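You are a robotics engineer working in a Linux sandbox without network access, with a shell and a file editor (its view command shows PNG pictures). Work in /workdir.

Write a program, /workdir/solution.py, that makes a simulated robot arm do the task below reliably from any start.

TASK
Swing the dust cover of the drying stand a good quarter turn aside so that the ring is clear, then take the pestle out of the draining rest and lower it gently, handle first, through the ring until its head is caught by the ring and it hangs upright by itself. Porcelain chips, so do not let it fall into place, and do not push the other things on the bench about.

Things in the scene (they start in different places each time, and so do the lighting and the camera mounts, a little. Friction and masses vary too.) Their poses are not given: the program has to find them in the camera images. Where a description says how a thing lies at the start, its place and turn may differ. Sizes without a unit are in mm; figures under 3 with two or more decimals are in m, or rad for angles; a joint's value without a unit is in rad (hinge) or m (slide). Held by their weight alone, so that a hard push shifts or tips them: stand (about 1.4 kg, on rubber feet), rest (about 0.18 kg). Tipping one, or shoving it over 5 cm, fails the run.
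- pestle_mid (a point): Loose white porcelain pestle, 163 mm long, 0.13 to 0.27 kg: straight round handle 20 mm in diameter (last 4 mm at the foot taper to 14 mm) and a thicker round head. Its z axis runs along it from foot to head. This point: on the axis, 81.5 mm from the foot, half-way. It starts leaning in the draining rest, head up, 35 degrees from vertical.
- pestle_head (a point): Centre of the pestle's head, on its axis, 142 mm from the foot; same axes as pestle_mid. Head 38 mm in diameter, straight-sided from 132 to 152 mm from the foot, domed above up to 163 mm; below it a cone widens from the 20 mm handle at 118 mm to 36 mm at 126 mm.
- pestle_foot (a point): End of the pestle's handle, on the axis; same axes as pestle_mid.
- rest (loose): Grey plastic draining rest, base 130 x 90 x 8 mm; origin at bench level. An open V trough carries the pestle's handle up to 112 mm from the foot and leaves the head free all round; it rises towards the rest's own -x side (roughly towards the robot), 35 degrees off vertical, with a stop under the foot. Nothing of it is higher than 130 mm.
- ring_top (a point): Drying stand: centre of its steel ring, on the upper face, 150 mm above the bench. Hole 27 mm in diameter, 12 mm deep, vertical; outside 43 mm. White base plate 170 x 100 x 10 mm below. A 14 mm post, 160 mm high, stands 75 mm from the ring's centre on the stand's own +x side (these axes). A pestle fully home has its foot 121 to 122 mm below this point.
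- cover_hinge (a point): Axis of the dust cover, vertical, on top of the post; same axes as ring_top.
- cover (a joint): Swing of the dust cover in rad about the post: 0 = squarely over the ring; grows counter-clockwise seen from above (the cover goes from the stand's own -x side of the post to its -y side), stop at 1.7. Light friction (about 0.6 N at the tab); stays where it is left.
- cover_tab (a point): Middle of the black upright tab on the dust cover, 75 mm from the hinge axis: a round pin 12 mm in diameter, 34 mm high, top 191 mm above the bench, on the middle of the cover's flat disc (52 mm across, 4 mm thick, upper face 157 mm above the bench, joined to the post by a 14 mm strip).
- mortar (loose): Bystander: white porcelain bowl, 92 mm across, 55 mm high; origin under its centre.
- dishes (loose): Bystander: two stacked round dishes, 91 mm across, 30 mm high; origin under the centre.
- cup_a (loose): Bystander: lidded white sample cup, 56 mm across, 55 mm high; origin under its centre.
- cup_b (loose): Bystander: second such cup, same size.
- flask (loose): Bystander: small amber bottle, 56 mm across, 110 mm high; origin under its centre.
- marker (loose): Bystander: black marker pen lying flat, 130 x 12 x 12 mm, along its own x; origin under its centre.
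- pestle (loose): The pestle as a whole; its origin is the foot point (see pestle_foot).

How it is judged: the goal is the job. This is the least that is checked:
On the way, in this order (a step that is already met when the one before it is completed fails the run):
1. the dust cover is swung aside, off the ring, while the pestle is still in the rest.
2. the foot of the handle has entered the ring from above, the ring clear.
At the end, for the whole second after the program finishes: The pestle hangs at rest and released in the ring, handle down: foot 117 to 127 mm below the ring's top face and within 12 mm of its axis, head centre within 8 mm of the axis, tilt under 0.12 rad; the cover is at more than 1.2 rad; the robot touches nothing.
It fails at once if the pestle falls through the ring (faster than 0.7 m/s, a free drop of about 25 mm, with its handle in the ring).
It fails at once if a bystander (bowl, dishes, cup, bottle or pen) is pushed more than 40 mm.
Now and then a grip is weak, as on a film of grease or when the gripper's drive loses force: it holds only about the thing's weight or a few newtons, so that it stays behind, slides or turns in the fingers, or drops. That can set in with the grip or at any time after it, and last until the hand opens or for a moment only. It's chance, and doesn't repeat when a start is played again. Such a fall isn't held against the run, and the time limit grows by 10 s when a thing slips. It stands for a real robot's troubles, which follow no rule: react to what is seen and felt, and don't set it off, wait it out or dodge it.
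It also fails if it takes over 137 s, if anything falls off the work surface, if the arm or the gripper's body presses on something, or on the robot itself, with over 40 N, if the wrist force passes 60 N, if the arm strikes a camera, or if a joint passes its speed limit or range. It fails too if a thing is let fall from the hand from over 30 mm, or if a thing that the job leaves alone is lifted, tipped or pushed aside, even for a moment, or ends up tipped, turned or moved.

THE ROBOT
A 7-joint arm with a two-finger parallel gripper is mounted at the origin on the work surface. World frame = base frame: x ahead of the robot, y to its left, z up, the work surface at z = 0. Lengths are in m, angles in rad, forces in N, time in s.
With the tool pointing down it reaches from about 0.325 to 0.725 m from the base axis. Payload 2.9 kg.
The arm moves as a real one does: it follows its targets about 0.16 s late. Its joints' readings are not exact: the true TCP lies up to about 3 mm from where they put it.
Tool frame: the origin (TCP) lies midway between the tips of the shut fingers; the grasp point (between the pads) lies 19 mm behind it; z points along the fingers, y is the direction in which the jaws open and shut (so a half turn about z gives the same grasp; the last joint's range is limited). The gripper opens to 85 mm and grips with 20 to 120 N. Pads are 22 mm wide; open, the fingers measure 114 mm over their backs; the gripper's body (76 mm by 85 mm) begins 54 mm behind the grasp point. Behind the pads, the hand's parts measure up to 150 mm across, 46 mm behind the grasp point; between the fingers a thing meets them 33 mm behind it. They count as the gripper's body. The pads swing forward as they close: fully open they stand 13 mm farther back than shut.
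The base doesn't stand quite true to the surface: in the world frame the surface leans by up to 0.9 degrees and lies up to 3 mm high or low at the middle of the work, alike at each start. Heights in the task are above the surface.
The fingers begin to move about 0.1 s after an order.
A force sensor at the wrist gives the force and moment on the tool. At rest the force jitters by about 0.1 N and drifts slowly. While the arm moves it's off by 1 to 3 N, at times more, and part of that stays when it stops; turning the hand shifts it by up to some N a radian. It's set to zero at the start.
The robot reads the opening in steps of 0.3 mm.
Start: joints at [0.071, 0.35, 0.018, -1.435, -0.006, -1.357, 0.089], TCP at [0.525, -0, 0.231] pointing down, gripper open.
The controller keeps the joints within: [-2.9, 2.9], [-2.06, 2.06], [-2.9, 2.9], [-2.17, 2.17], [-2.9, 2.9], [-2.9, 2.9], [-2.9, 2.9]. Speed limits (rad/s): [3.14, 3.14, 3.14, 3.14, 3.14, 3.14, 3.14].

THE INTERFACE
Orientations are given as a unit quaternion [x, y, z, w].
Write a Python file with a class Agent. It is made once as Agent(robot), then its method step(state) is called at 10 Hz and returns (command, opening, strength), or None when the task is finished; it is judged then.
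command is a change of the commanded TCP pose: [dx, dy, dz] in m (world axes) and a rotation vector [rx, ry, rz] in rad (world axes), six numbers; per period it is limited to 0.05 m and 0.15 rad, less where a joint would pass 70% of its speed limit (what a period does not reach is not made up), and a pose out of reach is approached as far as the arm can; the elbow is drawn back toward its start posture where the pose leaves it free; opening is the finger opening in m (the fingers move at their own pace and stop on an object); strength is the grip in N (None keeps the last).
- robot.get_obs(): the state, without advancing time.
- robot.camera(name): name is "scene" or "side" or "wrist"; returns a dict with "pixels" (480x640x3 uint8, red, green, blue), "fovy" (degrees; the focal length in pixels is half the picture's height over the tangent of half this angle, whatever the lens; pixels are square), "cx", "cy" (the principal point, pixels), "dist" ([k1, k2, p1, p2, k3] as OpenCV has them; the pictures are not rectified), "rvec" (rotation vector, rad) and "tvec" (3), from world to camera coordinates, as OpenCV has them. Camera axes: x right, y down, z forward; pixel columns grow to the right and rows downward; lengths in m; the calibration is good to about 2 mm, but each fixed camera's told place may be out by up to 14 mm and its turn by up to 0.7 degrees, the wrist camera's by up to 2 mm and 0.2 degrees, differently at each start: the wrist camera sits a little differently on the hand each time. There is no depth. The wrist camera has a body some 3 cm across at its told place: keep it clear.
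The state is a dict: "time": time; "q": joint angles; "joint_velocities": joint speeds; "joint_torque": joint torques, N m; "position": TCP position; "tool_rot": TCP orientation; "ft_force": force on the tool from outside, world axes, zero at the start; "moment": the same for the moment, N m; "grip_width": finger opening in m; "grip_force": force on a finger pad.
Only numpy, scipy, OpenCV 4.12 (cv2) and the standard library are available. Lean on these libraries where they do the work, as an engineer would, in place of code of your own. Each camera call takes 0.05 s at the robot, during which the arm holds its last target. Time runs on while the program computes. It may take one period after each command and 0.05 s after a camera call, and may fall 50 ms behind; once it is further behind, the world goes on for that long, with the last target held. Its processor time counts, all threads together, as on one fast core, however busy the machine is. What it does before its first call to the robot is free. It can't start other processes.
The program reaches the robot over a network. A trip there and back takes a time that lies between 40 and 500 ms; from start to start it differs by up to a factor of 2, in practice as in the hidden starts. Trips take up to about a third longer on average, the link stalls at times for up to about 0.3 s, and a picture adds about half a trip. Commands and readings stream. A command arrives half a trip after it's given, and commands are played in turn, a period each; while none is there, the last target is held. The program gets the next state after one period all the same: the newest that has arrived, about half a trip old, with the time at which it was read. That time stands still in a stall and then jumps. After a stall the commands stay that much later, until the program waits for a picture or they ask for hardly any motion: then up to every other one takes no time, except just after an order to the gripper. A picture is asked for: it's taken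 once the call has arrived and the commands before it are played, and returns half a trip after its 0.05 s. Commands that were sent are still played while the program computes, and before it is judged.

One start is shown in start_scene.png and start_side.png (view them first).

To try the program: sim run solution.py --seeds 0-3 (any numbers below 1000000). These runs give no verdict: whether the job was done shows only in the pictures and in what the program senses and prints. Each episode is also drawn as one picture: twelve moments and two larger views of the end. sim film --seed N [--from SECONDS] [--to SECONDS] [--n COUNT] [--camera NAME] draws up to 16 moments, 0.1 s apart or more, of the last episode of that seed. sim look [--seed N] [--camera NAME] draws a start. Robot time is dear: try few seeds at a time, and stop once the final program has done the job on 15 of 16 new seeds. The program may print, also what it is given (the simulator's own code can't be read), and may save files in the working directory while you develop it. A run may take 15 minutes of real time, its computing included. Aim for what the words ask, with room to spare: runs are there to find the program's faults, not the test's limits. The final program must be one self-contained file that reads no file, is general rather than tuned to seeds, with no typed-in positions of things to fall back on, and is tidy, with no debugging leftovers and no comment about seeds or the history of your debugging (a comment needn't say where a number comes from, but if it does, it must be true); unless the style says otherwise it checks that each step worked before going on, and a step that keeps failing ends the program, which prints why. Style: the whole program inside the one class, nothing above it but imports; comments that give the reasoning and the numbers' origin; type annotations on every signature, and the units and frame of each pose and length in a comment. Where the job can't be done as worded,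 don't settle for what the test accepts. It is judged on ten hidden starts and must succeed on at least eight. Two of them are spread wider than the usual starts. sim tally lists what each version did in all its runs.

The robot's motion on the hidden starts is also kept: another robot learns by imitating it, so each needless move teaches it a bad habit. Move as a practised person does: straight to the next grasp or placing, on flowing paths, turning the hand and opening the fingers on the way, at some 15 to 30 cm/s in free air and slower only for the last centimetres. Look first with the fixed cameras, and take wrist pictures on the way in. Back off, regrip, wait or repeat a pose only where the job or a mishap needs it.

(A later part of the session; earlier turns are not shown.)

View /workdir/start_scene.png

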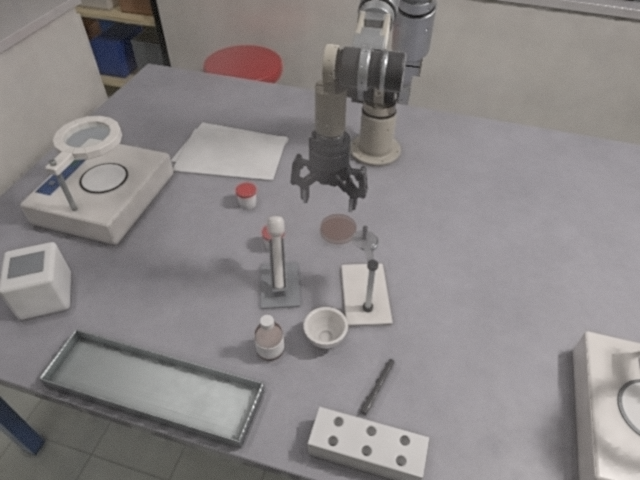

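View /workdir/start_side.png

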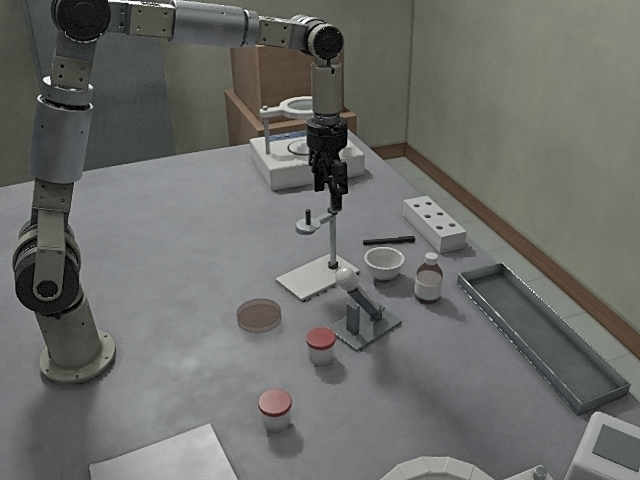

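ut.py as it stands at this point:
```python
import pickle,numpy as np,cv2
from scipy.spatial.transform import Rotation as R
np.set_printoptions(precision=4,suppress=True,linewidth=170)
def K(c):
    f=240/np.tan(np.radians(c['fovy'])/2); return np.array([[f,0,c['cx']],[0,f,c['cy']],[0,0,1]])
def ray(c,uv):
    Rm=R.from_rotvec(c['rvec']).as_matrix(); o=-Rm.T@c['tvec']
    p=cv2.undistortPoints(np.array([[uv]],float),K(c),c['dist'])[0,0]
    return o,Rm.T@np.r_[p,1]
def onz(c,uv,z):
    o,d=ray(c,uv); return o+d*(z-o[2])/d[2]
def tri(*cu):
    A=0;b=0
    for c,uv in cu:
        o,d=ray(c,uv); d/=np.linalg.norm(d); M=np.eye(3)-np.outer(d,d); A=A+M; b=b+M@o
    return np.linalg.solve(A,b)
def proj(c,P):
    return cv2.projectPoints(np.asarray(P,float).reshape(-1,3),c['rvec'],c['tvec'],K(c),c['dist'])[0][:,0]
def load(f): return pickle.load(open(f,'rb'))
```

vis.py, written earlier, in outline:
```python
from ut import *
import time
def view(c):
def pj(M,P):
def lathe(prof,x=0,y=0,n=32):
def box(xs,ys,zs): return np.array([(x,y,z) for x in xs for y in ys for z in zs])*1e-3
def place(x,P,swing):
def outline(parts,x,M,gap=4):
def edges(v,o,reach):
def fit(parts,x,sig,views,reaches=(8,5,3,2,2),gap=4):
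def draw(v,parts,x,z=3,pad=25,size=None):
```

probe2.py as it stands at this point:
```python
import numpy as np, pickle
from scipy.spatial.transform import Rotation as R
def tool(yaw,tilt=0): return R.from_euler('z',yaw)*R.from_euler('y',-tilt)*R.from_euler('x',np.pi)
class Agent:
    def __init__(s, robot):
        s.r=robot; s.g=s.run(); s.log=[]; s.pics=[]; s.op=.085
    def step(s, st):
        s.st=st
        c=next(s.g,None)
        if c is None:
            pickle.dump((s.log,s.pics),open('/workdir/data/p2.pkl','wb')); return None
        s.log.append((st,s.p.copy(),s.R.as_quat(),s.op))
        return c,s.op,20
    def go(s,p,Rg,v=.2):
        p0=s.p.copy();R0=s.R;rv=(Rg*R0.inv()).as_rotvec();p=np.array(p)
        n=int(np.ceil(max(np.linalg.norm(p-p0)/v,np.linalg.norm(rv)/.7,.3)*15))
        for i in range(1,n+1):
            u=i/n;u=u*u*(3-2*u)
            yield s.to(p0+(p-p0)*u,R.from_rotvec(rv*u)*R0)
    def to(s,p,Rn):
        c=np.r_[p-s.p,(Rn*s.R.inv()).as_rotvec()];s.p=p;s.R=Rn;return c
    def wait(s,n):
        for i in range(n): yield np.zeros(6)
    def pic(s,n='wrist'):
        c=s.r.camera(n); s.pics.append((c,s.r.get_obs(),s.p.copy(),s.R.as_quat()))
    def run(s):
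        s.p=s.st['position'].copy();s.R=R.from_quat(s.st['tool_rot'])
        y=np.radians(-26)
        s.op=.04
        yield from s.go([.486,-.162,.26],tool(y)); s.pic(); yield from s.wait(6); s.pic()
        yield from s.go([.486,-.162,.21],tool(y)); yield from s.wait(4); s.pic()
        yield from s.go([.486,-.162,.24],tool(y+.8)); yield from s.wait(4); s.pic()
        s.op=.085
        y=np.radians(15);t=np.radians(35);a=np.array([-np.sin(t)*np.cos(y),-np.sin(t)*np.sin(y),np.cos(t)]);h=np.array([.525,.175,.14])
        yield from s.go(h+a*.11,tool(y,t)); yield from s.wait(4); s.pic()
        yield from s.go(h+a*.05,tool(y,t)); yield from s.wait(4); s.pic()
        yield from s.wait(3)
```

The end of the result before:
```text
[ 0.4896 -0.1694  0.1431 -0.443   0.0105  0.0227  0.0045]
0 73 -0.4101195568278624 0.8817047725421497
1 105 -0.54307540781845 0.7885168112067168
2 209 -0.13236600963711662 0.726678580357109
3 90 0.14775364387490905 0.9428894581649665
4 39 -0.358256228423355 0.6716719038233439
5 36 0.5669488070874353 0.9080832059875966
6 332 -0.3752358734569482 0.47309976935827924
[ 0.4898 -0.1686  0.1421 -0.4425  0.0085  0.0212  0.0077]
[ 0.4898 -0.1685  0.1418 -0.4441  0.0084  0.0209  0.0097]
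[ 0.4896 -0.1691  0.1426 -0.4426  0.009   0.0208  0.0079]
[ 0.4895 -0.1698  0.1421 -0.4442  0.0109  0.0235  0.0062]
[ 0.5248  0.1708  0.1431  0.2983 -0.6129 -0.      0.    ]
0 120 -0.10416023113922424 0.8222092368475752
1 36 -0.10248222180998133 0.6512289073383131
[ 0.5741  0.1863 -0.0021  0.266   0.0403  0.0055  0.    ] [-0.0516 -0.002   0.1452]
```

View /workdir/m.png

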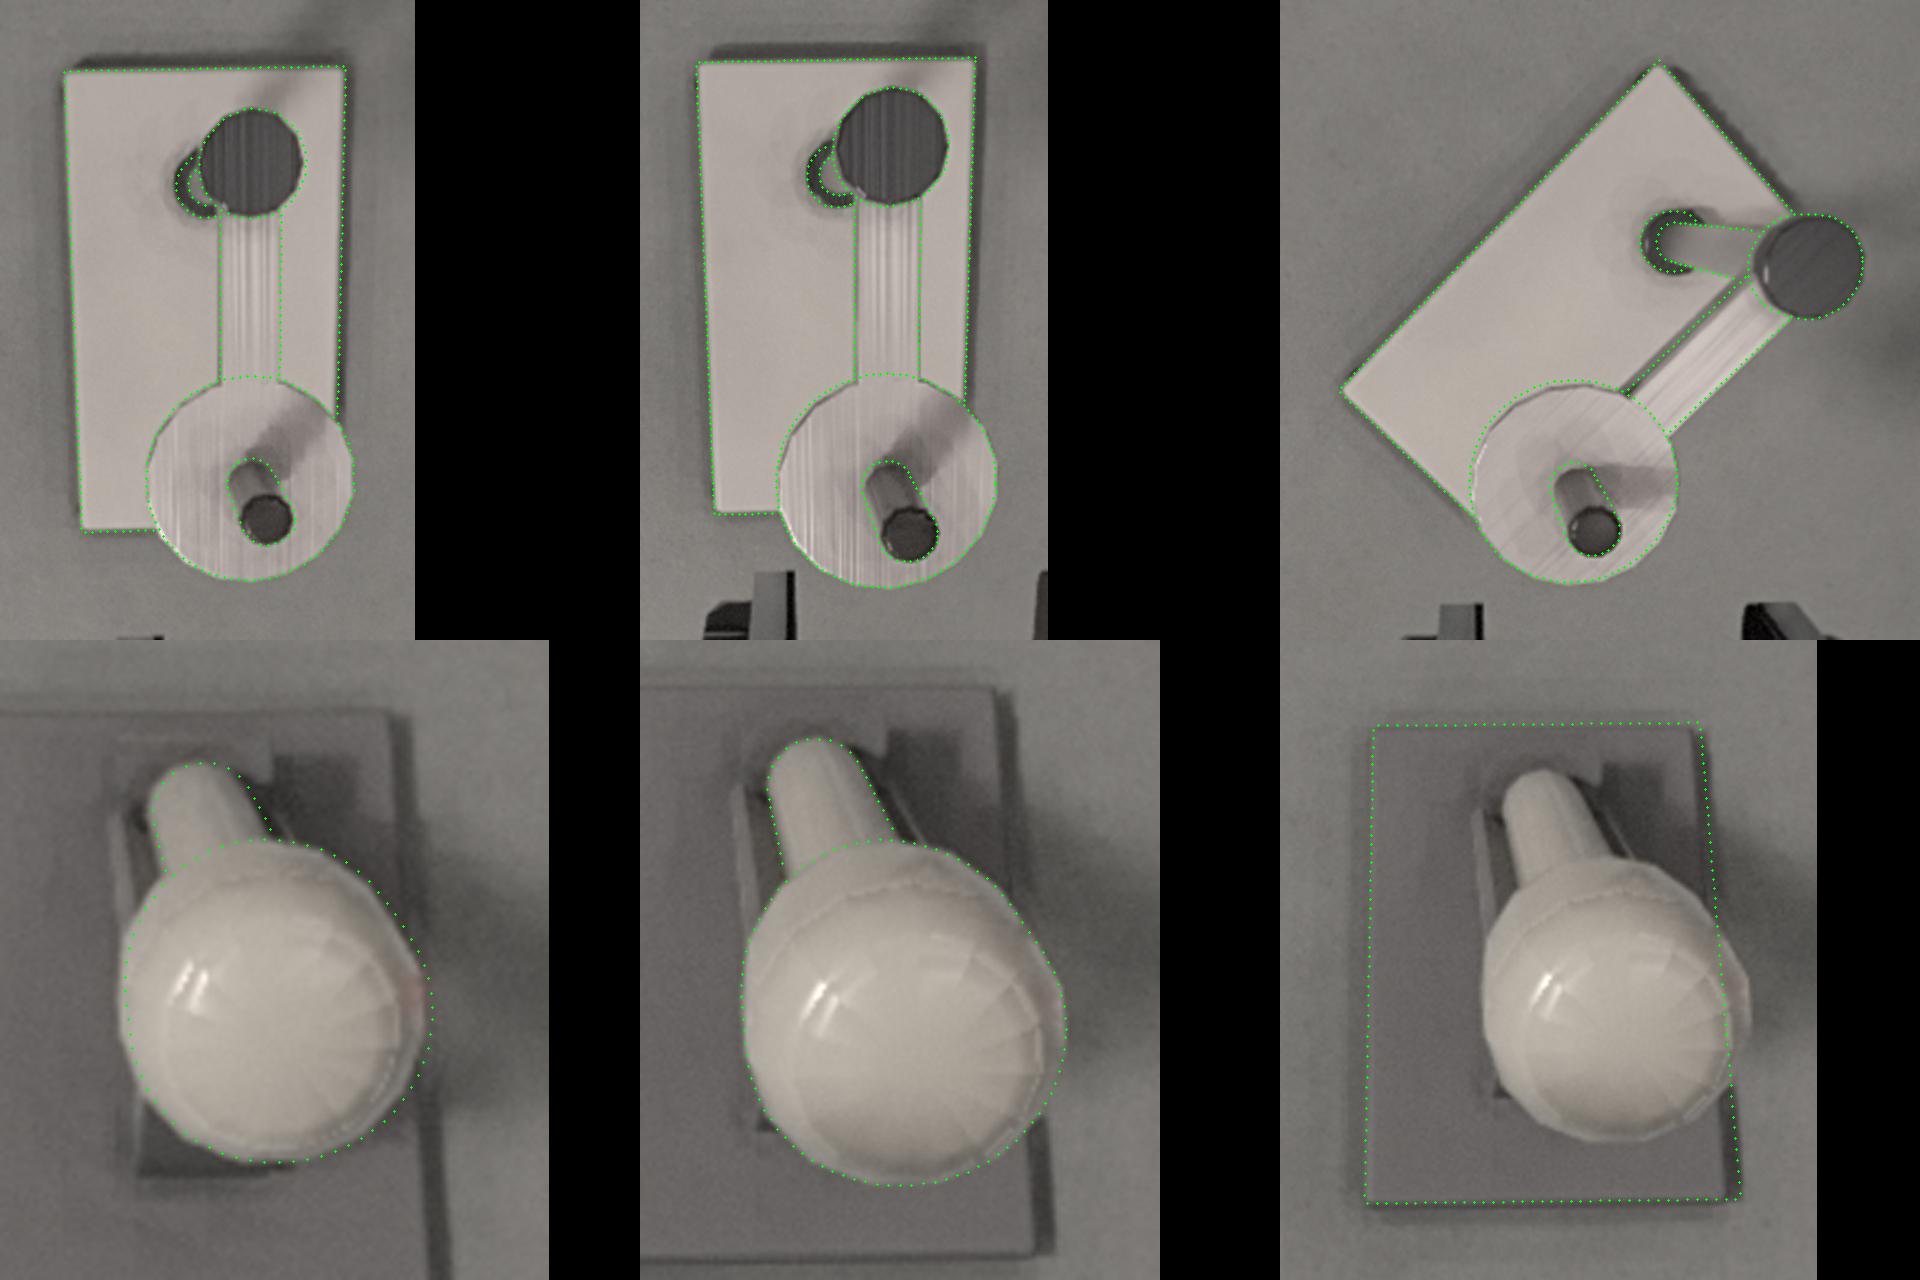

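```bash
cd /workdir; python3 - <<'E'
s=open('probe2.py').read()
s=s[:s.index('    def run(s):')].replace('p2.pkl','p3.pkl').replace('return c,s.op,20','return c,s.op,25')
s+='''    def run(s):
        s.p=np.array([.525,0,.231]);s.R=tool(0)
        y=-.443;ring=np.array([.4896,-.1692,.1425]);Rs=R.from_euler('ZYX',[y,.009,.02])
        def tab(a,z): return ring+Rs.apply([.075-.075*np.cos(a),-.075*np.sin(a),z])
        s.op=.03
        yield from s.go(tab(0,.07),tool(y+.3)); s.pic()
        s.op=.018
        yield from s.go(tab(0,.016),tool(y+.3),.1)
        for u in np.linspace(0,1,16)[1:]:
            u=u*u*(3-2*u); yield s.to(tab(1.64*u,.016),tool(y+.3+u))
        yield from s.wait(2)
        yield from s.go(tab(1.62,.07),tool(y+1.3)); s.pic()
        s.op=.065
        y=.28;t=np.radians(35);b=np.radians(15);a=np.array([-np.sin(t)*np.cos(y),-np.sin(t)*np.sin(y),np.cos(t)]);h=np.array([.5248,.1708,.1431])
        T=tool(y,b);z=T.apply([0,0,1]);g=h+a*.005+z*.017
        yield from s.go(g-z*.07,T); yield from s.wait(3); s.pic()
        yield from s.go(g,T,.1); yield from s.wait(4); s.pic()
        s.op=0; yield from s.wait(12); s.pic()
        yield from s.go(g+[0,0,.17],T); yield from s.wait(3); s.pic()
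        T2=tool(-.2,b-t);off=(T2*T.inv()).apply(g-h)
        seat=ring+[0,0,.0205]+off
        yield from s.go(seat+[0,0,.145],T2); s.pic(); yield from s.wait(5); s.pic(); s.pic('side'); s.pic('scene')
        yield from s.go(seat+[0,0,.11],T2,.03); yield from s.wait(5); s.pic()
        f0=s.st['ft_force']
        yield from s.go(seat+[0,0,.006],T2,.08); yield from s.wait(5); s.pic()
        f0=s.st['ft_force'][2]
        for i in range(40):
            if s.st['ft_force'][2]-f0>2: break
            yield s.to(s.p-[0,0,.0004],T2)
        yield from s.wait(8); s.pic()
        s.op=.06; yield from s.wait(6)
        yield from s.go(s.p+[0,0,.07],T2); s.pic()
'''
open('probe3.py','w').write(s)
E
python3 -m py_compile probe3.py && sim run probe3.py --seeds 0; python3 -c "
from ut import *
log,pics=load('data/p3.pkl')
for st,p,q,op in log[16:]: print('%.2f'%st['time'],np.round(p*1e3,1),np.round((st['position']-p)*1e3,1),np.round(st['ft_force'],1),'%.1f %.0f'%(st['grip_width']*1e3,st['grip_force']))
im=[c[0]['pixels'][...,::-1] for c in pics];print(len(im))
from vis import mosaic
mosaic(im[:6],3);mosaic(im[6:],3,'m2.png')"
```

View /workdir/m.png

View /workdir/m2.png

```text
seed 0: ran (31.87 s)
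  peaks (forces smoothed over 0.04 s; joint_speed as a share of its limit): {'wrist_N': 10.01, 'joint_speed': 0.43}
seed 0 drawn, picture: /workdir/pics/film_36_0.png
1 run
1.89 [ 489.6 -170.4  198.5] [-0.2  1.9 13.8] [ 0.4 -0.2 -0.2] 30.0 0
2.01 [ 489.6 -170.2  190. ] [-0.   1.1 22.5] [ 0.1 -0.6 -0.1] 30.0 0
2.08 [ 489.6 -170.   181. ] [ 0.1  0.3 31.4] [-0.  -0.3 -0.3] 27.6 0
2.19 [ 489.6 -169.9  172.5] [ 1.6 -0.3 39.4] [-0.2  0.  -0.3] 18.1 0
2.29 [ 489.6 -169.7  165.3] [ 2.8 -0.8 43.5] [0.1 0.2 0.4] 18.1 0
2.42 [ 489.6 -169.6  160.3] [ 1.6 -0.6 39.4] [ 0.  -0.1 -0.2] 18.1 0
2.49 [ 489.6 -169.6  158.5] [ 1.2 -0.4 35.2] [-0.4 -0.3 -0.4] 18.1 0
2.62 [ 488.9 -171.   158.5] [ 1.3  1.3 24.5] [ 0.  -0.2 -0.2] 18.1 0
2.71 [ 487.2 -175.   158.4] [ 2.8  5.6 17. ] [-0.1  0.3 -0.7] 18.1 0
2.82 [ 485.1 -181.5  158.2] [ 4.6 11.9  9.5] [ 0.1 -0.2 -0.3] 18.1 0
2.90 [ 483.3 -190.1  158. ] [ 6.4 20.6  5.4] [ 0.2 -0.4 -0.2] 18.1 0
3.01 [ 482.4 -200.4  157.8] [ 7.2 30.7  2.6] [-0.2 -0.3 -0.2] 18.1 0
3.08 [ 483.  -211.7  157.6] [ 6.2 41.2  2. ] [ 0.6  0.5 -0. ] 18.1 0
3.22 [ 485.6 -223.5  157.3] [ 2.  48.9  0.9] [-0.   0.3  0.9] 18.1 0
3.32 [ 490.1 -234.9  157.1] [-4.6 55.   0.6] [0.5 0.1 0.5] 18.1 0
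3.41 [ 496.3 -245.2  156.8] [-12.9  58.4   0.6] [-0.5  0.6  0.8] 18.1 0
3.51 [ 503.6 -254.   156.7] [-22.8  58.3  -0.7] [ 0.3  1.2 -0.5] 18.1 0
3.59 [ 511.3 -260.9  156.5] [-31.   56.4  -1.3] [-1.5  1.4  0.4] 18.1 1
3.72 [ 518.5 -265.8  156.4] [-36.2  47.2  -1.7] [-1.9  0.4 -0. ] 18.1 1
3.82 [ 524.5 -269.1  156.3] [-38.3  39.2  -1.8] [-0.7  0.4 -0. ] 18.1 1
3.92 [ 528.5 -270.9  156.3] [-36.8  30.5  -2.1] [-1.4  0.5 -0.7] 18.1 1
3.98 [ 530.  -271.5  156.3] [-33.9  24.8  -2.2] [-2.2  0.3  0.5] 18.1 0
4.12 [ 530.  -271.5  156.3] [-24.5  14.4  -2.5] [-1.1 -0.7  0.1] 18.1 0
4.21 [ 530.  -271.5  156.3] [-18.2   8.7  -2.6] [-0.8 -0.3  0.3] 18.1 0
4.30 [ 529.8 -271.6  161.9] [-12.6   4.5  -8.3] [-0.8 -0.2  0.2] 18.1 0
4.38 [ 529.5 -271.7  175.3] [ -8.4   2.2 -21.8] [-1.8 -0.   0. ] 18.1 0
4.52 [ 529.  -271.9  191.3] [ -3.7   0.6 -37.3] [-1.  -0.2 -0.7] 18.1 0
4.62 [ 528.7 -272.1  204.7] [ -1.1   0.6 -49.6] [-1.2 -0.4 -0.4] 18.1 0
4.71 [ 528.5 -272.1  210.3] [  0.4   1.3 -53.8] [-1.3 -0.3 -0.4] 18.1 0
4.82 [ 528.5 -270.9  210.2] [  0.9   0.2 -49.7] [-0.8  0.1 -1.2] 18.1 0
5.35 [ 528.3 -267.5  210.2] [ 0.1 -5.  -1.4] [-0.3 -0.   0.1] 18.1 0
5.46 [ 528.1 -261.9  210. ] [  0.4 -10.3  -0.3] [-0.5 -0.4 -0.1] 18.1 0
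5.56 [ 527.7 -254.4  209.8] [  0.8 -17.7   0.3] [-0.3 -0.4 -0. ] 18.1 0
5.64 [ 527.3 -245.   209.5] [  1.2 -26.8   0.8] [-0.5 -0.3 -0.3] 22.9 0
5.75 [ 526.8 -233.9  209.2] [  2.2 -36.6   2.5] [-0.3 -0.6  0.1] 38.6 0
5.86 [ 526.3 -221.3  208.9] [  3.2 -46.3   3.8] [-0.2 -0.6  0.1] 54.9 0
5.96 [ 525.6 -207.3  208.5] [  3.2 -55.    3.2] [-0.1 -0.5  0.1] 65.0 0
6.05 [ 524.9 -192.1  208.1] [  3.4 -63.6   2.9] [-0.5 -0.4  0. ] 65.0 0
6.16 [ 524.2 -175.8  207.7] [  3.5 -70.1   2.8] [-0.8 -0.3  0.2] 65.0 0
6.25 [ 523.4 -158.5  207.2] [  3.8 -77.6   2.8] [-0.9 -0.6  0. ] 65.0 0
6.33 [ 522.6 -140.4  206.7] [  4.2 -86.7   3. ] [-1.  -0.7  0.7] 65.0 0
6.44 [ 521.8 -121.6  206.2] [  4.3 -89.8   3.1] [-0.7 -0.3 -0.5] 65.0 0
6.55 [ 520.9 -102.4  205.7] [  4.5 -93.1   3.3] [-1.3 -1.  -0.3] 65.0 0
6.65 [520.  -82.8 205.1] [  4.8 -96.8   3.5] [ 0.2 -0.6 -0.2] 65.0 0
6.76 [519.1 -62.9 204.6] [  4.9 -98.2   3.6] [-0.6 -0.6  0.2] 65.0 0
6.84 [518.3 -43.  204.1] [   5.1 -103.3    3.8] [ 0.  -0.7  0.4] 65.0 0
6.96 [517.4 -23.1 203.5] [   5.  -101.5    3.8] [-0.8 -0.6  0.3] 65.0 0
7.04 [516.5  -3.5 203. ] [   5.2 -105.3    4. ] [-0.4 -0.7  0.4] 65.0 0
7.16 [515.6  15.7 202.5] [   5.1 -101.8    4. ] [0.1 0.7 1.2] 65.0 0
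7.23 [514.8  34.5 202. ] [   5.2 -105.8    4.1] [-0.3  0.7 -0.3] 65.0 0
7.35 [514.   52.6 201.5] [   5.  -100.8    4. ] [ 0.3 -0.3  0.6] 65.0 0
7.43 [513.2  69.9 201. ] [   4.9 -101.8    4.1] [-0.4  0.2 -0. ] 65.0 0
7.56 [512.5  86.2 200.6] [  4.4 -93.6   3.8] [ 0.   0.2 -0.2] 65.0 0
7.66 [511.8 101.4 200.1] [  3.9 -89.5   3.6] [-0.6 -0.4 -0.2] 65.0 0
7.76 [511.1 115.4 199.8] [  3.6 -85.1   3.5] [-0.5  0.2  0.5] 65.0 0
7.86 [510.6 128.  199.4] [  3.3 -79.7   3.4] [ 0.4 -0.1  0.8] 65.0 0
7.93 [510.1 139.1 199.1] [  3.2 -77.6   3.3] [-0.4  1.   0.4] 65.0 0
8.06 [509.7 148.5 198.9] [  2.6 -66.4   3. ] [-0.1  0.2 -0.4] 65.0 0
8.14 [509.3 156.  198.7] [  2.3 -61.1   2.8] [-0.8 -0.4  0. ] 65.0 0
8.25 [509.1 161.6 198.5] [  1.8 -51.2   2.5] [-0.1 -0.6  0. ] 65.0 0
8.36 [508.9 165.  198.4] [  1.3 -40.6   2.4] [-0.4 -1.2  0. ] 65.0 0
8.44 [508.9 166.2 198.4] [  0.8 -31.9   2.6] [-0.7 -0.5 -0. ] 65.0 0
8.56 [508.9 166.2 198.4] [  0.1 -19.4   3.2] [-0.3 -0.4  0. ] 65.0 0
8.64 [508.9 166.2 198.4] [ -0.3 -11.9   3.8] [-0.5 -0.5 -0.2] 65.0 0
8.76 [508.9 166.2 198.4] [-0.4 -5.5  4. ] [ 0.4  0.2 -0. ] 65.0 0
8.82 [509.3 166.3 196.8] [-0.9 -3.5  4.8] [-0.3  0.2 -0.4] 65.0 0
9.39 [510.4 166.7 192.5] [-2.4 -1.3  5.2] [-0.3 -0.1  0.1] 65.0 0
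9.45 [512.  167.1 186. ] [-3.7 -1.6 11.9] [-0.2 -0.2  0. ] 65.0 0
9.62 [514.1 167.7 178.1] [-5.4 -2.  20.3] [-0.1 -0.3  0. ] 65.0 0
9.68 [516.4 168.4 169.2] [-7.4 -2.6 29.1] [-0.  -0.4  0.1] 65.0 0
9.82 [518.8 169.1 160. ] [-8.4 -3.  36.6] [-0.1 -0.3  0.1] 65.0 0
9.92 [521.  169.7 151.1] [-8.5 -2.5 42.4] [-0.4 -0.1  0.2] 65.0 0
10.02 [523.1 170.3 143.1] [-8.2 -2.1 45. ] [-0.6  0.3 -0.2] 65.0 0
10.10 [524.8 170.8 136.7] [-9.1 -2.5 44.2] [ 0.3 -0.   0.2] 65.0 0
10.21 [525.9 171.1 132.3] [-9.  -2.5 40.1] [-0.7  0.   0. ] 65.0 0
10.32 [526.3 171.2 130.8] [-7.5 -2.1 32.7] [-0.3 -0.6  0.1] 65.0 0
10.40 [526.3 171.2 130.8] [-6.  -1.7 25.4] [-0.5  0.2  0.1] 65.0 0
10.50 [526.3 171.2 130.8] [-4.1 -1.1 17.2] [-0.1 -0.3  0.4] 65.0 0
10.62 [526.3 171.2 130.8] [-2.2 -0.6  9.2] [ 0.  -0.5 -0. ] 65.0 0
10.71 [526.3 171.2 130.8] [-1.1 -0.3  4.7] [-0.1 -0.4  0.2] 65.0 0
10.82 [526.3 171.2 130.8] [-0.4 -0.1  1.8] [-0.3 -0.4  0. ] 65.0 0
11.37 [526.3 171.2 130.8] [-0.9 -0.4 -0.5] [-0.5 -0.2 -0.1] 65.0 0
11.43 [526.3 171.2 130.8] [-0.9 -0.4 -0.5] [-0.4 -0.  -0.1] 65.0 0
11.57 [526.3 171.2 130.8] [-0.9 -0.4 -0.6] [-0.4 -0.1 -0.1] 65.0 0
11.67 [526.3 171.2 130.8] [-1.  -0.4 -0.6] [-0.4 -0.3 -0.1] 57.9 0
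11.77 [526.3 171.2 130.8] [-1.2 -0.6 -0.8] [-0.3 -0.3 -0.2] 43.1 0
11.86 [526.3 171.2 130.8] [-1.  -0.4 -0.6] [-1.7 -0.1  0.8] 37.1 26
11.96 [526.3 171.2 130.8] [-0.9 -0.2 -0.5] [-0.6 -0.2 -1. ] 37.1 26
12.06 [526.3 171.2 130.8] [-0.7 -0.1 -0.4] [-0.6  0.  -1.6] 37.1 26
12.15 [526.3 171.2 130.8] [-0.5  0.  -0.3] [-0.4 -0.  -1.9] 37.1 26
12.26 [526.3 171.2 130.8] [-0.3  0.  -0.1] [-0.3  0.2 -2.3] 37.1 26
12.37 [526.3 171.2 130.8] [-0.1 -0.1 -0. ] [-0.1  0.1 -2.6] 37.1 26
12.47 [526.3 171.2 133.6] [-0.  -0.1 -2.8] [-0.2  0.2 -2.5] 37.1 26
13.03 [526.3 171.2 141.6] [  0.1   0.1 -10.5] [-0.  -0.1 -2.6] 37.1 26
13.12 [526.3 171.2 153.8] [  0.1   0.  -22.7] [-0.  -0.  -2.5] 37.1 26
13.23 [526.3 171.2 169.2] [  0.1   0.1 -38.1] [-0.1  0.  -2.7] 37.1 26
13.34 [526.3 171.2 186.9] [  0.3   0.2 -55.1] [-0.2 -0.1 -2.5] 37.1 26
13.44 [526.3 171.2 206. ] [ -0.4  -0.1 -72.6] [-0.5  0.4 -3.3] 37.1 26
13.53 [526.3 171.2 225.6] [ -0.6  -0.2 -85.6] [-0.4  0.7 -3.7] 37.1 26
13.64 [526.3 171.2 244.7] [ -0.   -0.1 -91. ] [-0.7 -0.2 -3.2] 37.1 26
13.74 [526.3 171.2 262.4] [  0.2  -0.  -93.4] [-0.6  0.  -2.6] 37.1 26
13.81 [526.3 171.2 277.8] [  0.3  -0.  -97.5] [-0.8 -0.5 -2.5] 37.1 26
13.93 [526.3 171.2 289.9] [  0.5  -0.2 -86.7] [-0.9 -0.6 -2.6] 37.1 26
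14.03 [526.3 171.2 297.9] [  0.5  -0.4 -75.5] [-0.7  0.1 -2.2] 37.1 26
14.12 [526.3 171.2 300.8] [  0.6  -0.4 -61.1] [-0.2  0.3 -2.3] 37.1 26
14.22 [526.3 171.2 300.8] [  0.5  -0.2 -43.5] [-0.   0.3 -2.4] 37.1 26
14.32 [526.3 171.2 300.8] [  0.5  -0.1 -28. ] [-0.2  0.1 -2.4] 37.1 26
14.43 [526.3 171.2 300.8] [  0.3  -0.  -15.6] [-0.4 -0.3 -2.4] 37.1 26
14.54 [526.1 169.8 300.8] [ 0.3  1.8 -6. ] [-0.3 -0.2 -2.1] 37.1 26
15.10 [525.6 165.5 300.7] [0.6 5.7 0.2] [-0.1 -0.  -2.6] 37.1 26
15.16 [524.7 158.7 300.6] [ 1.5 12.5  0.2] [-0.2 -0.1 -2.7] 37.1 26
15.30 [523.6 149.6 300.5] [ 2.6 21.7  0.4] [-0.1 -0.2 -2.7] 37.1 26
15.38 [522.2 138.4 300.4] [ 3.9 32.6  0.7] [-0.3 -0.2 -2.7] 37.1 26
15.48 [520.5 125.4 300.3] [ 5.4 44.   1.2] [-0.5  0.1 -2.4] 37.1 26
15.59 [518.7 110.7 300.1] [ 6.3 55.6  2. ] [-0.   0.2 -2.6] 37.1 26
15.70 [516.7  94.6 299.9] [ 7.4 63.8  3.6] [-0.2  0.2 -2.2] 37.1 26
15.80 [514.6  77.4 299.7] [ 8.7 71.5  3.8] [-0.   0.3 -2.5] 37.1 26
15.90 [512.3  59.3 299.5] [ 9.7 78.9  2.9] [ 0.2  0.4 -2.8] 37.1 26
15.98 [509.9  40.4 299.3] [11.  87.4  2.3] [-0.   0.2 -2.5] 37.1 26
16.07 [507.5  21.1 299.1] [12.1 95.   2. ] [ 0.4 -0.2 -2.4] 37.1 26
16.20 [505.1   1.6 298.9] [12.1 93.8  1.8] [-0.2 -0.4 -3. ] 37.1 26
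16.30 [502.6 -17.9 298.7] [12.5 96.4  1.8] [ 0.1 -0.6 -2.7] 37.1 26
16.39 [500.2 -37.2 298.5] [13.  99.3  1.8] [-0.8 -0.9 -2.3] 37.1 26
16.49 [497.9 -56.1 298.3] [13.1 99.5  1.8] [-0.1  0.2 -2.6] 37.1 26
16.57 [495.6 -74.2 298.1] [ 13.4 101.8   1.9] [-0.5 -0.2 -2.6] 37.1 26
16.70 [493.5 -91.5 297.9] [13.  96.2  1.8] [-0.7  0.2 -2.6] 37.1 26
16.79 [ 491.5 -107.5  297.7] [13.4 97.8  2. ] [-0.3 -0.2 -2.7] 37.1 26
16.89 [ 489.6 -122.2  297.5] [14.1 98.1  1.8] [ 0.9  1.4 -2.2] 37.1 26
17.00 [ 488.  -135.2  297.4] [13.3 90.9  1.6] [-0.2 -0.6 -2.5] 37.1 26
17.07 [ 486.6 -146.4  297.3] [13.  88.8  1.4] [ 0.6 -0.6 -1.9] 37.1 26
17.19 [ 485.5 -155.5  297.2] [11.5 77.3  1.2] [ 0.3 -0.3 -2.6] 37.1 26
17.29 [ 484.6 -162.3  297.1] [ 9.9 66.1  1.2] [-0.5 -0.3 -2.5] 37.1 26
17.39 [ 484.1 -166.6  297. ] [ 8.4 54.5  1. ] [ 0.1 -0.3 -2.8] 37.1 26
17.50 [ 483.9 -168.   297. ] [ 6.6 40.7  0.8] [ 0.1 -0.1 -2.8] 37.1 26
17.60 [ 483.9 -168.   297. ] [ 4.5 28.5  0.6] [-0.1  0.1 -3.5] 37.1 26
18.16 [ 483.9 -168.   297. ] [-0.9 -2.4  0.4] [ 0.  -0.4 -2.6] 37.1 26
18.27 [ 483.9 -168.   297. ] [-0.5 -1.3  0.4] [-0.  -0.3 -2.7] 37.1 26
18.38 [ 483.9 -168.   297. ] [0.4 1.1 0.3] [ 0.3 -0.3 -2.1] 37.1 26
18.48 [ 483.9 -168.   297. ] [1.1 2.8 0.2] [ 0.3  0.3 -2.7] 37.1 26
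18.58 [ 483.9 -168.   296.7] [1.1 2.  0.5] [-0.  -0.4 -2.1] 37.1 26
19.98 [ 483.9 -168.   295.8] [-0.2  0.   1.5] [ 0.  -0.1 -2.6] 37.1 26
20.07 [ 483.9 -168.   294.4] [-0.2 -0.   2.9] [ 0.1 -0.  -2.6] 37.1 26
20.18 [ 483.9 -168.   292.6] [-0.2 -0.   4.7] [ 0.3 -0.  -2.5] 37.1 26
20.28 [ 483.9 -168.   290.4] [-0.2  0.2  6.8] [ 0.  -0.3 -2.5] 37.1 26
20.38 [ 483.9 -168.   288. ] [-0.5  0.2  9.1] [ 0.2 -0.3 -2.6] 37.1 26
20.48 [ 483.9 -168.   285.3] [-0.4  0.1 10.8] [ 0.2 -0.2 -2.5] 37.1 26
20.57 [ 483.9 -168.   282.4] [-0.2  0.1 12.3] [ 0.3 -0.2 -2.5] 37.1 26
20.66 [ 483.9 -168.   279.5] [-0.2  0.  13.7] [ 0.3 -0.2 -2.8] 37.1 26
20.77 [ 483.9 -168.   276.6] [-0.1 -0.  14.3] [-0.2  0.  -2.5] 37.1 26
20.88 [ 483.9 -168.   273.8] [-0.1  0.  14.6] [ 0.1 -0.3 -2.5] 37.1 26
20.98 [ 483.9 -168.   271.1] [-0.1 -0.  14.9] [-0.1 -0.4 -2.4] 37.1 26
21.07 [ 483.9 -168.   268.6] [-0.  -0.  15.1] [ 0.3 -0.2 -2.5] 37.1 26
21.15 [ 483.9 -168.   266.4] [-0.  -0.  15.3] [ 0.2  0.  -2.3] 37.1 26
21.24 [ 483.9 -168.   264.6] [-0.   0.  14.5] [ 0.3 -0.1 -2.2] 37.1 26
21.38 [ 483.9 -168.   263.2] [-0.  -0.  11.9] [-0.1  0.1 -2.4] 37.1 26
21.47 [ 483.9 -168.   262.3] [-0.   0.  10.5] [-0.1 -0.1 -2.6] 37.1 26
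21.58 [ 483.9 -168.   262. ] [-0.  -0.   7.8] [-0.1  0.1 -2.8] 37.1 26
21.68 [ 483.9 -168.   262. ] [-0.  -0.   5.8] [ 0.   0.  -2.8] 37.1 26
21.78 [ 483.9 -168.   262. ] [-0.  -0.   3.7] [ 0.3  0.4 -2.6] 37.1 26
21.86 [ 483.9 -168.   262. ] [-0.  -0.   2.5] [ 0.3 -0.1 -2.4] 37.1 26
21.98 [ 483.9 -168.   262. ] [-0.  -0.   1.1] [-0.1  0.  -2.4] 37.1 26
22.04 [ 483.9 -168.   262. ] [-0.   0.   0.8] [-0.   0.  -2.4] 37.1 26
22.15 [ 483.9 -168.   261.3] [-0.  -0.   1.2] [-0.1  0.1 -2.5] 37.1 26
22.83 [ 483.9 -168.   259.1] [-0.  -0.   3.2] [ 0.1  0.1 -2.3] 37.1 26
22.94 [ 483.9 -168.   255.7] [-0.  -0.   6.6] [ 0.   0.1 -2.4] 37.1 26
23.03 [ 483.9 -168.   251.2] [-0.   0.  11.1] [-0.   0.  -2.4] 37.1 26
23.12 [ 483.9 -168.   245.8] [-0.1  0.  16.4] [-0.4  0.2 -2.1] 37.1 26
23.24 [ 483.9 -168.   239.6] [ 0.  -0.  21.4] [-0.2  0.  -2.2] 37.1 26
23.34 [ 483.9 -168.   232.7] [ 0.  -0.  26.2] [ 0.2  0.1 -2.4] 37.1 26
23.40 [ 483.9 -168.   225.4] [ 0.  -0.  31.8] [-0.  -0.  -2.3] 37.1 26
23.53 [ 483.9 -168.   217.8] [-0.   0.  34.6] [ 0.2  0.3 -2.7] 37.1 26
23.64 [ 483.9 -168.   210. ] [-0.1  0.  37.4] [-0.2 -0.1 -2.8] 37.1 26
23.74 [ 483.9 -168.   202.3] [-0.   0.  40.6] [ 0.   0.  -2.4] 37.1 26
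23.80 [ 483.9 -168.   194.6] [ 0.1  0.1 44.8] [ 0.4  0.2 -2.2] 37.1 26
23.93 [ 483.9 -168.   187.3] [ 0.2  0.2 42.4] [ 0.4 -0.4 -2.6] 37.1 26
24.02 [ 483.9 -168.   180.5] [ 0.2  0.3 41.8] [-0.1  0.2 -2.8] 37.1 26
24.06 [ 483.9 -168.   174.3] [ 0.3  0.4 44.6] [-0.1  0.1 -3.1] 37.1 26
24.06 [ 483.9 -168.   168.8] [ 0.3  0.4 50. ] [-0.1  0.1 -3.1] 37.1 26
24.34 [ 483.9 -168.   164.3] [ 0.5  0.8 32. ] [ 0.1 -0.5 -2. ] 37.1 26
24.44 [ 483.9 -168.   160.9] [ 0.2  0.6 29.9] [-0.5 -0.5 -2.7] 37.1 26
24.52 [ 483.9 -168.   158.8] [ 0.3  0.3 29.5] [-0.2 -0.3 -1.8] 37.1 26
24.62 [ 483.9 -168.   158. ] [ 0.2  0.2 25.4] [ 0.2  0.1 -2.1] 37.1 26
24.74 [ 483.9 -168.   158. ] [ 0.1  0.2 18.7] [-0.7 -0.4 -2.5] 37.1 26
24.82 [ 483.9 -168.   158. ] [ 0.1  0.3 14.1] [-0.   0.2 -3.2] 37.1 26
24.93 [ 483.9 -168.   158. ] [-0.   0.   8.9] [-0.1  0.1 -2.7] 37.1 26
25.03 [ 483.9 -168.   158. ] [0.  0.1 5.1] [ 0.2 -0.2 -3. ] 37.1 26
25.12 [ 483.9 -168.   158. ] [-0.1 -0.1  2.7] [-0.1 -0.2 -2.8] 37.1 26
25.23 [ 483.9 -168.   157.6] [-0.2 -0.5  1.7] [ 0.1 -0.4 -2.7] 37.1 26
25.91 [ 483.9 -168.   157.2] [-0.1 -0.1  1. ] [-0.  -0.1 -2.3] 37.1 26
25.99 [ 483.9 -168.   156.8] [-0.1 -0.1  1.3] [-0.  -0.2 -2.3] 37.1 26
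26.11 [ 483.9 -168.   156.4] [-0.  -0.1  1.7] [ 0.1 -0.2 -2.1] 37.1 26
26.18 [ 483.9 -168.   156. ] [-0.1 -0.   2.1] [ 0.  -0.1 -2.3] 37.1 26
26.29 [ 483.9 -168.   155.6] [0.  0.  2.2] [ 0.1 -0.1 -2.6] 37.1 26
26.41 [ 483.9 -168.   155.2] [0.  0.1 2.3] [-0.1 -0.3 -2.5] 37.1 26
26.47 [ 483.9 -168.   154.8] [ 0.  -0.1  2.6] [ 0.1 -0.3 -2.4] 37.1 26
26.60 [ 483.9 -168.   154.4] [-0.  -0.1  2.7] [-0.2 -0.3 -2.4] 37.1 26
26.71 [ 483.9 -168.   154. ] [ 0.  -0.1  2.7] [-0.1 -0.3 -2.5] 37.1 26
26.78 [ 483.9 -168.   153.6] [-0.  -0.   2.5] [-0.1 -0.5 -2.6] 37.1 26
26.91 [ 483.9 -168.   153.2] [-0.  -0.   2.3] [-0.1 -0.2 -2.6] 37.1 26
26.92 [ 483.9 -168.   152.8] [-0.  -0.   2.7] [-0.1 -0.3 -2.6] 37.1 26
26.92 [ 483.9 -168.   152.4] [-0.  -0.   3.1] [-0.1 -0.3 -2.6] 37.1 26
27.20 [ 483.9 -168.   152. ] [-0.3 -0.2  2.7] [-1.1 -0.3 -1.1] 37.1 26
27.28 [ 483.9 -168.   151.6] [-0.3 -0.2  3. ] [-1.2 -0.1 -0.7] 37.1 26
27.40 [ 483.9 -168.   151.6] [-0.4 -0.2  2.9] [-1.6 -0.1  0.2] 37.1 26
27.51 [ 483.9 -168.   151.6] [-0.5 -0.3  2.6] [-2.   0.1  1.3] 37.1 26
27.61 [ 483.9 -168.   151.6] [-0.8 -0.2  2.3] [-2.3 -0.2  1.3] 37.1 26
27.71 [ 483.9 -168.   151.6] [-1.1 -0.2  2. ] [-3.  -0.1  2.2] 37.1 26
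27.78 [ 483.9 -168.   151.6] [-1.2 -0.3  1.8] [-3.7  0.2  3.6] 37.1 26
27.91 [ 483.9 -168.   151.6] [-1.3 -0.4  1.5] [-5.   0.5  6.2] 37.1 27
27.99 [ 483.9 -168.   151.6] [-1.4 -0.3  1.5] [-5.3  0.7  6.7] 37.1 27
28.10 [ 483.9 -168.   151.6] [-1.4 -0.4  1.4] [-5.3  0.6  7.3] 37.1 27
28.18 [ 483.9 -168.   151.6] [-1.5 -0.4  1.4] [-5.5  1.   7.2] 37.1 27
28.88 [ 483.9 -168.   151.6] [-1.5 -0.4  1.4] [-5.6  1.1  8.1] 37.1 27
28.98 [ 483.9 -168.   151.6] [-1.5 -0.4  1.4] [-5.6  1.2  8.2] 37.1 27
29.10 [ 483.9 -168.   151.6] [-1.5 -0.4  1.4] [-5.8  1.1  8.2] 37.1 27
29.19 [ 483.9 -168.   151.6] [ 1.4 -0.9 -0. ] [ 6.6 -3.1 -3.4] 41.9 0
29.26 [ 483.9 -168.   151.6] [ 1.8 -0.2 -0.5] [0.1 0.1 0.7] 51.7 0
29.38 [ 483.9 -168.   156.8] [ 1.8  0.1 -5.7] [-0.4 -0.2 -0. ] 60.0 0
29.48 [ 483.9 -168.   169.8] [  1.6   0.5 -18.6] [ 0.1  0.3 -0.1] 60.0 0
29.58 [ 483.9 -168.   186.6] [  1.1   0.2 -35.3] [-0.2  0.  -0.1] 60.0 0
29.69 [ 483.9 -168.   203.5] [  0.7   0.2 -52. ] [ 0.1 -0.1 -0.3] 60.0 0
29.79 [ 483.9 -168.   216.4] [ -0.4   0.3 -64.6] [ 0.   0.4 -0.1] 60.0 0
29.88 [ 483.9 -168.   221.6] [ -2.8   0.8 -68.3] [-0.2  0.1 -1. ] 60.0 0
14
```

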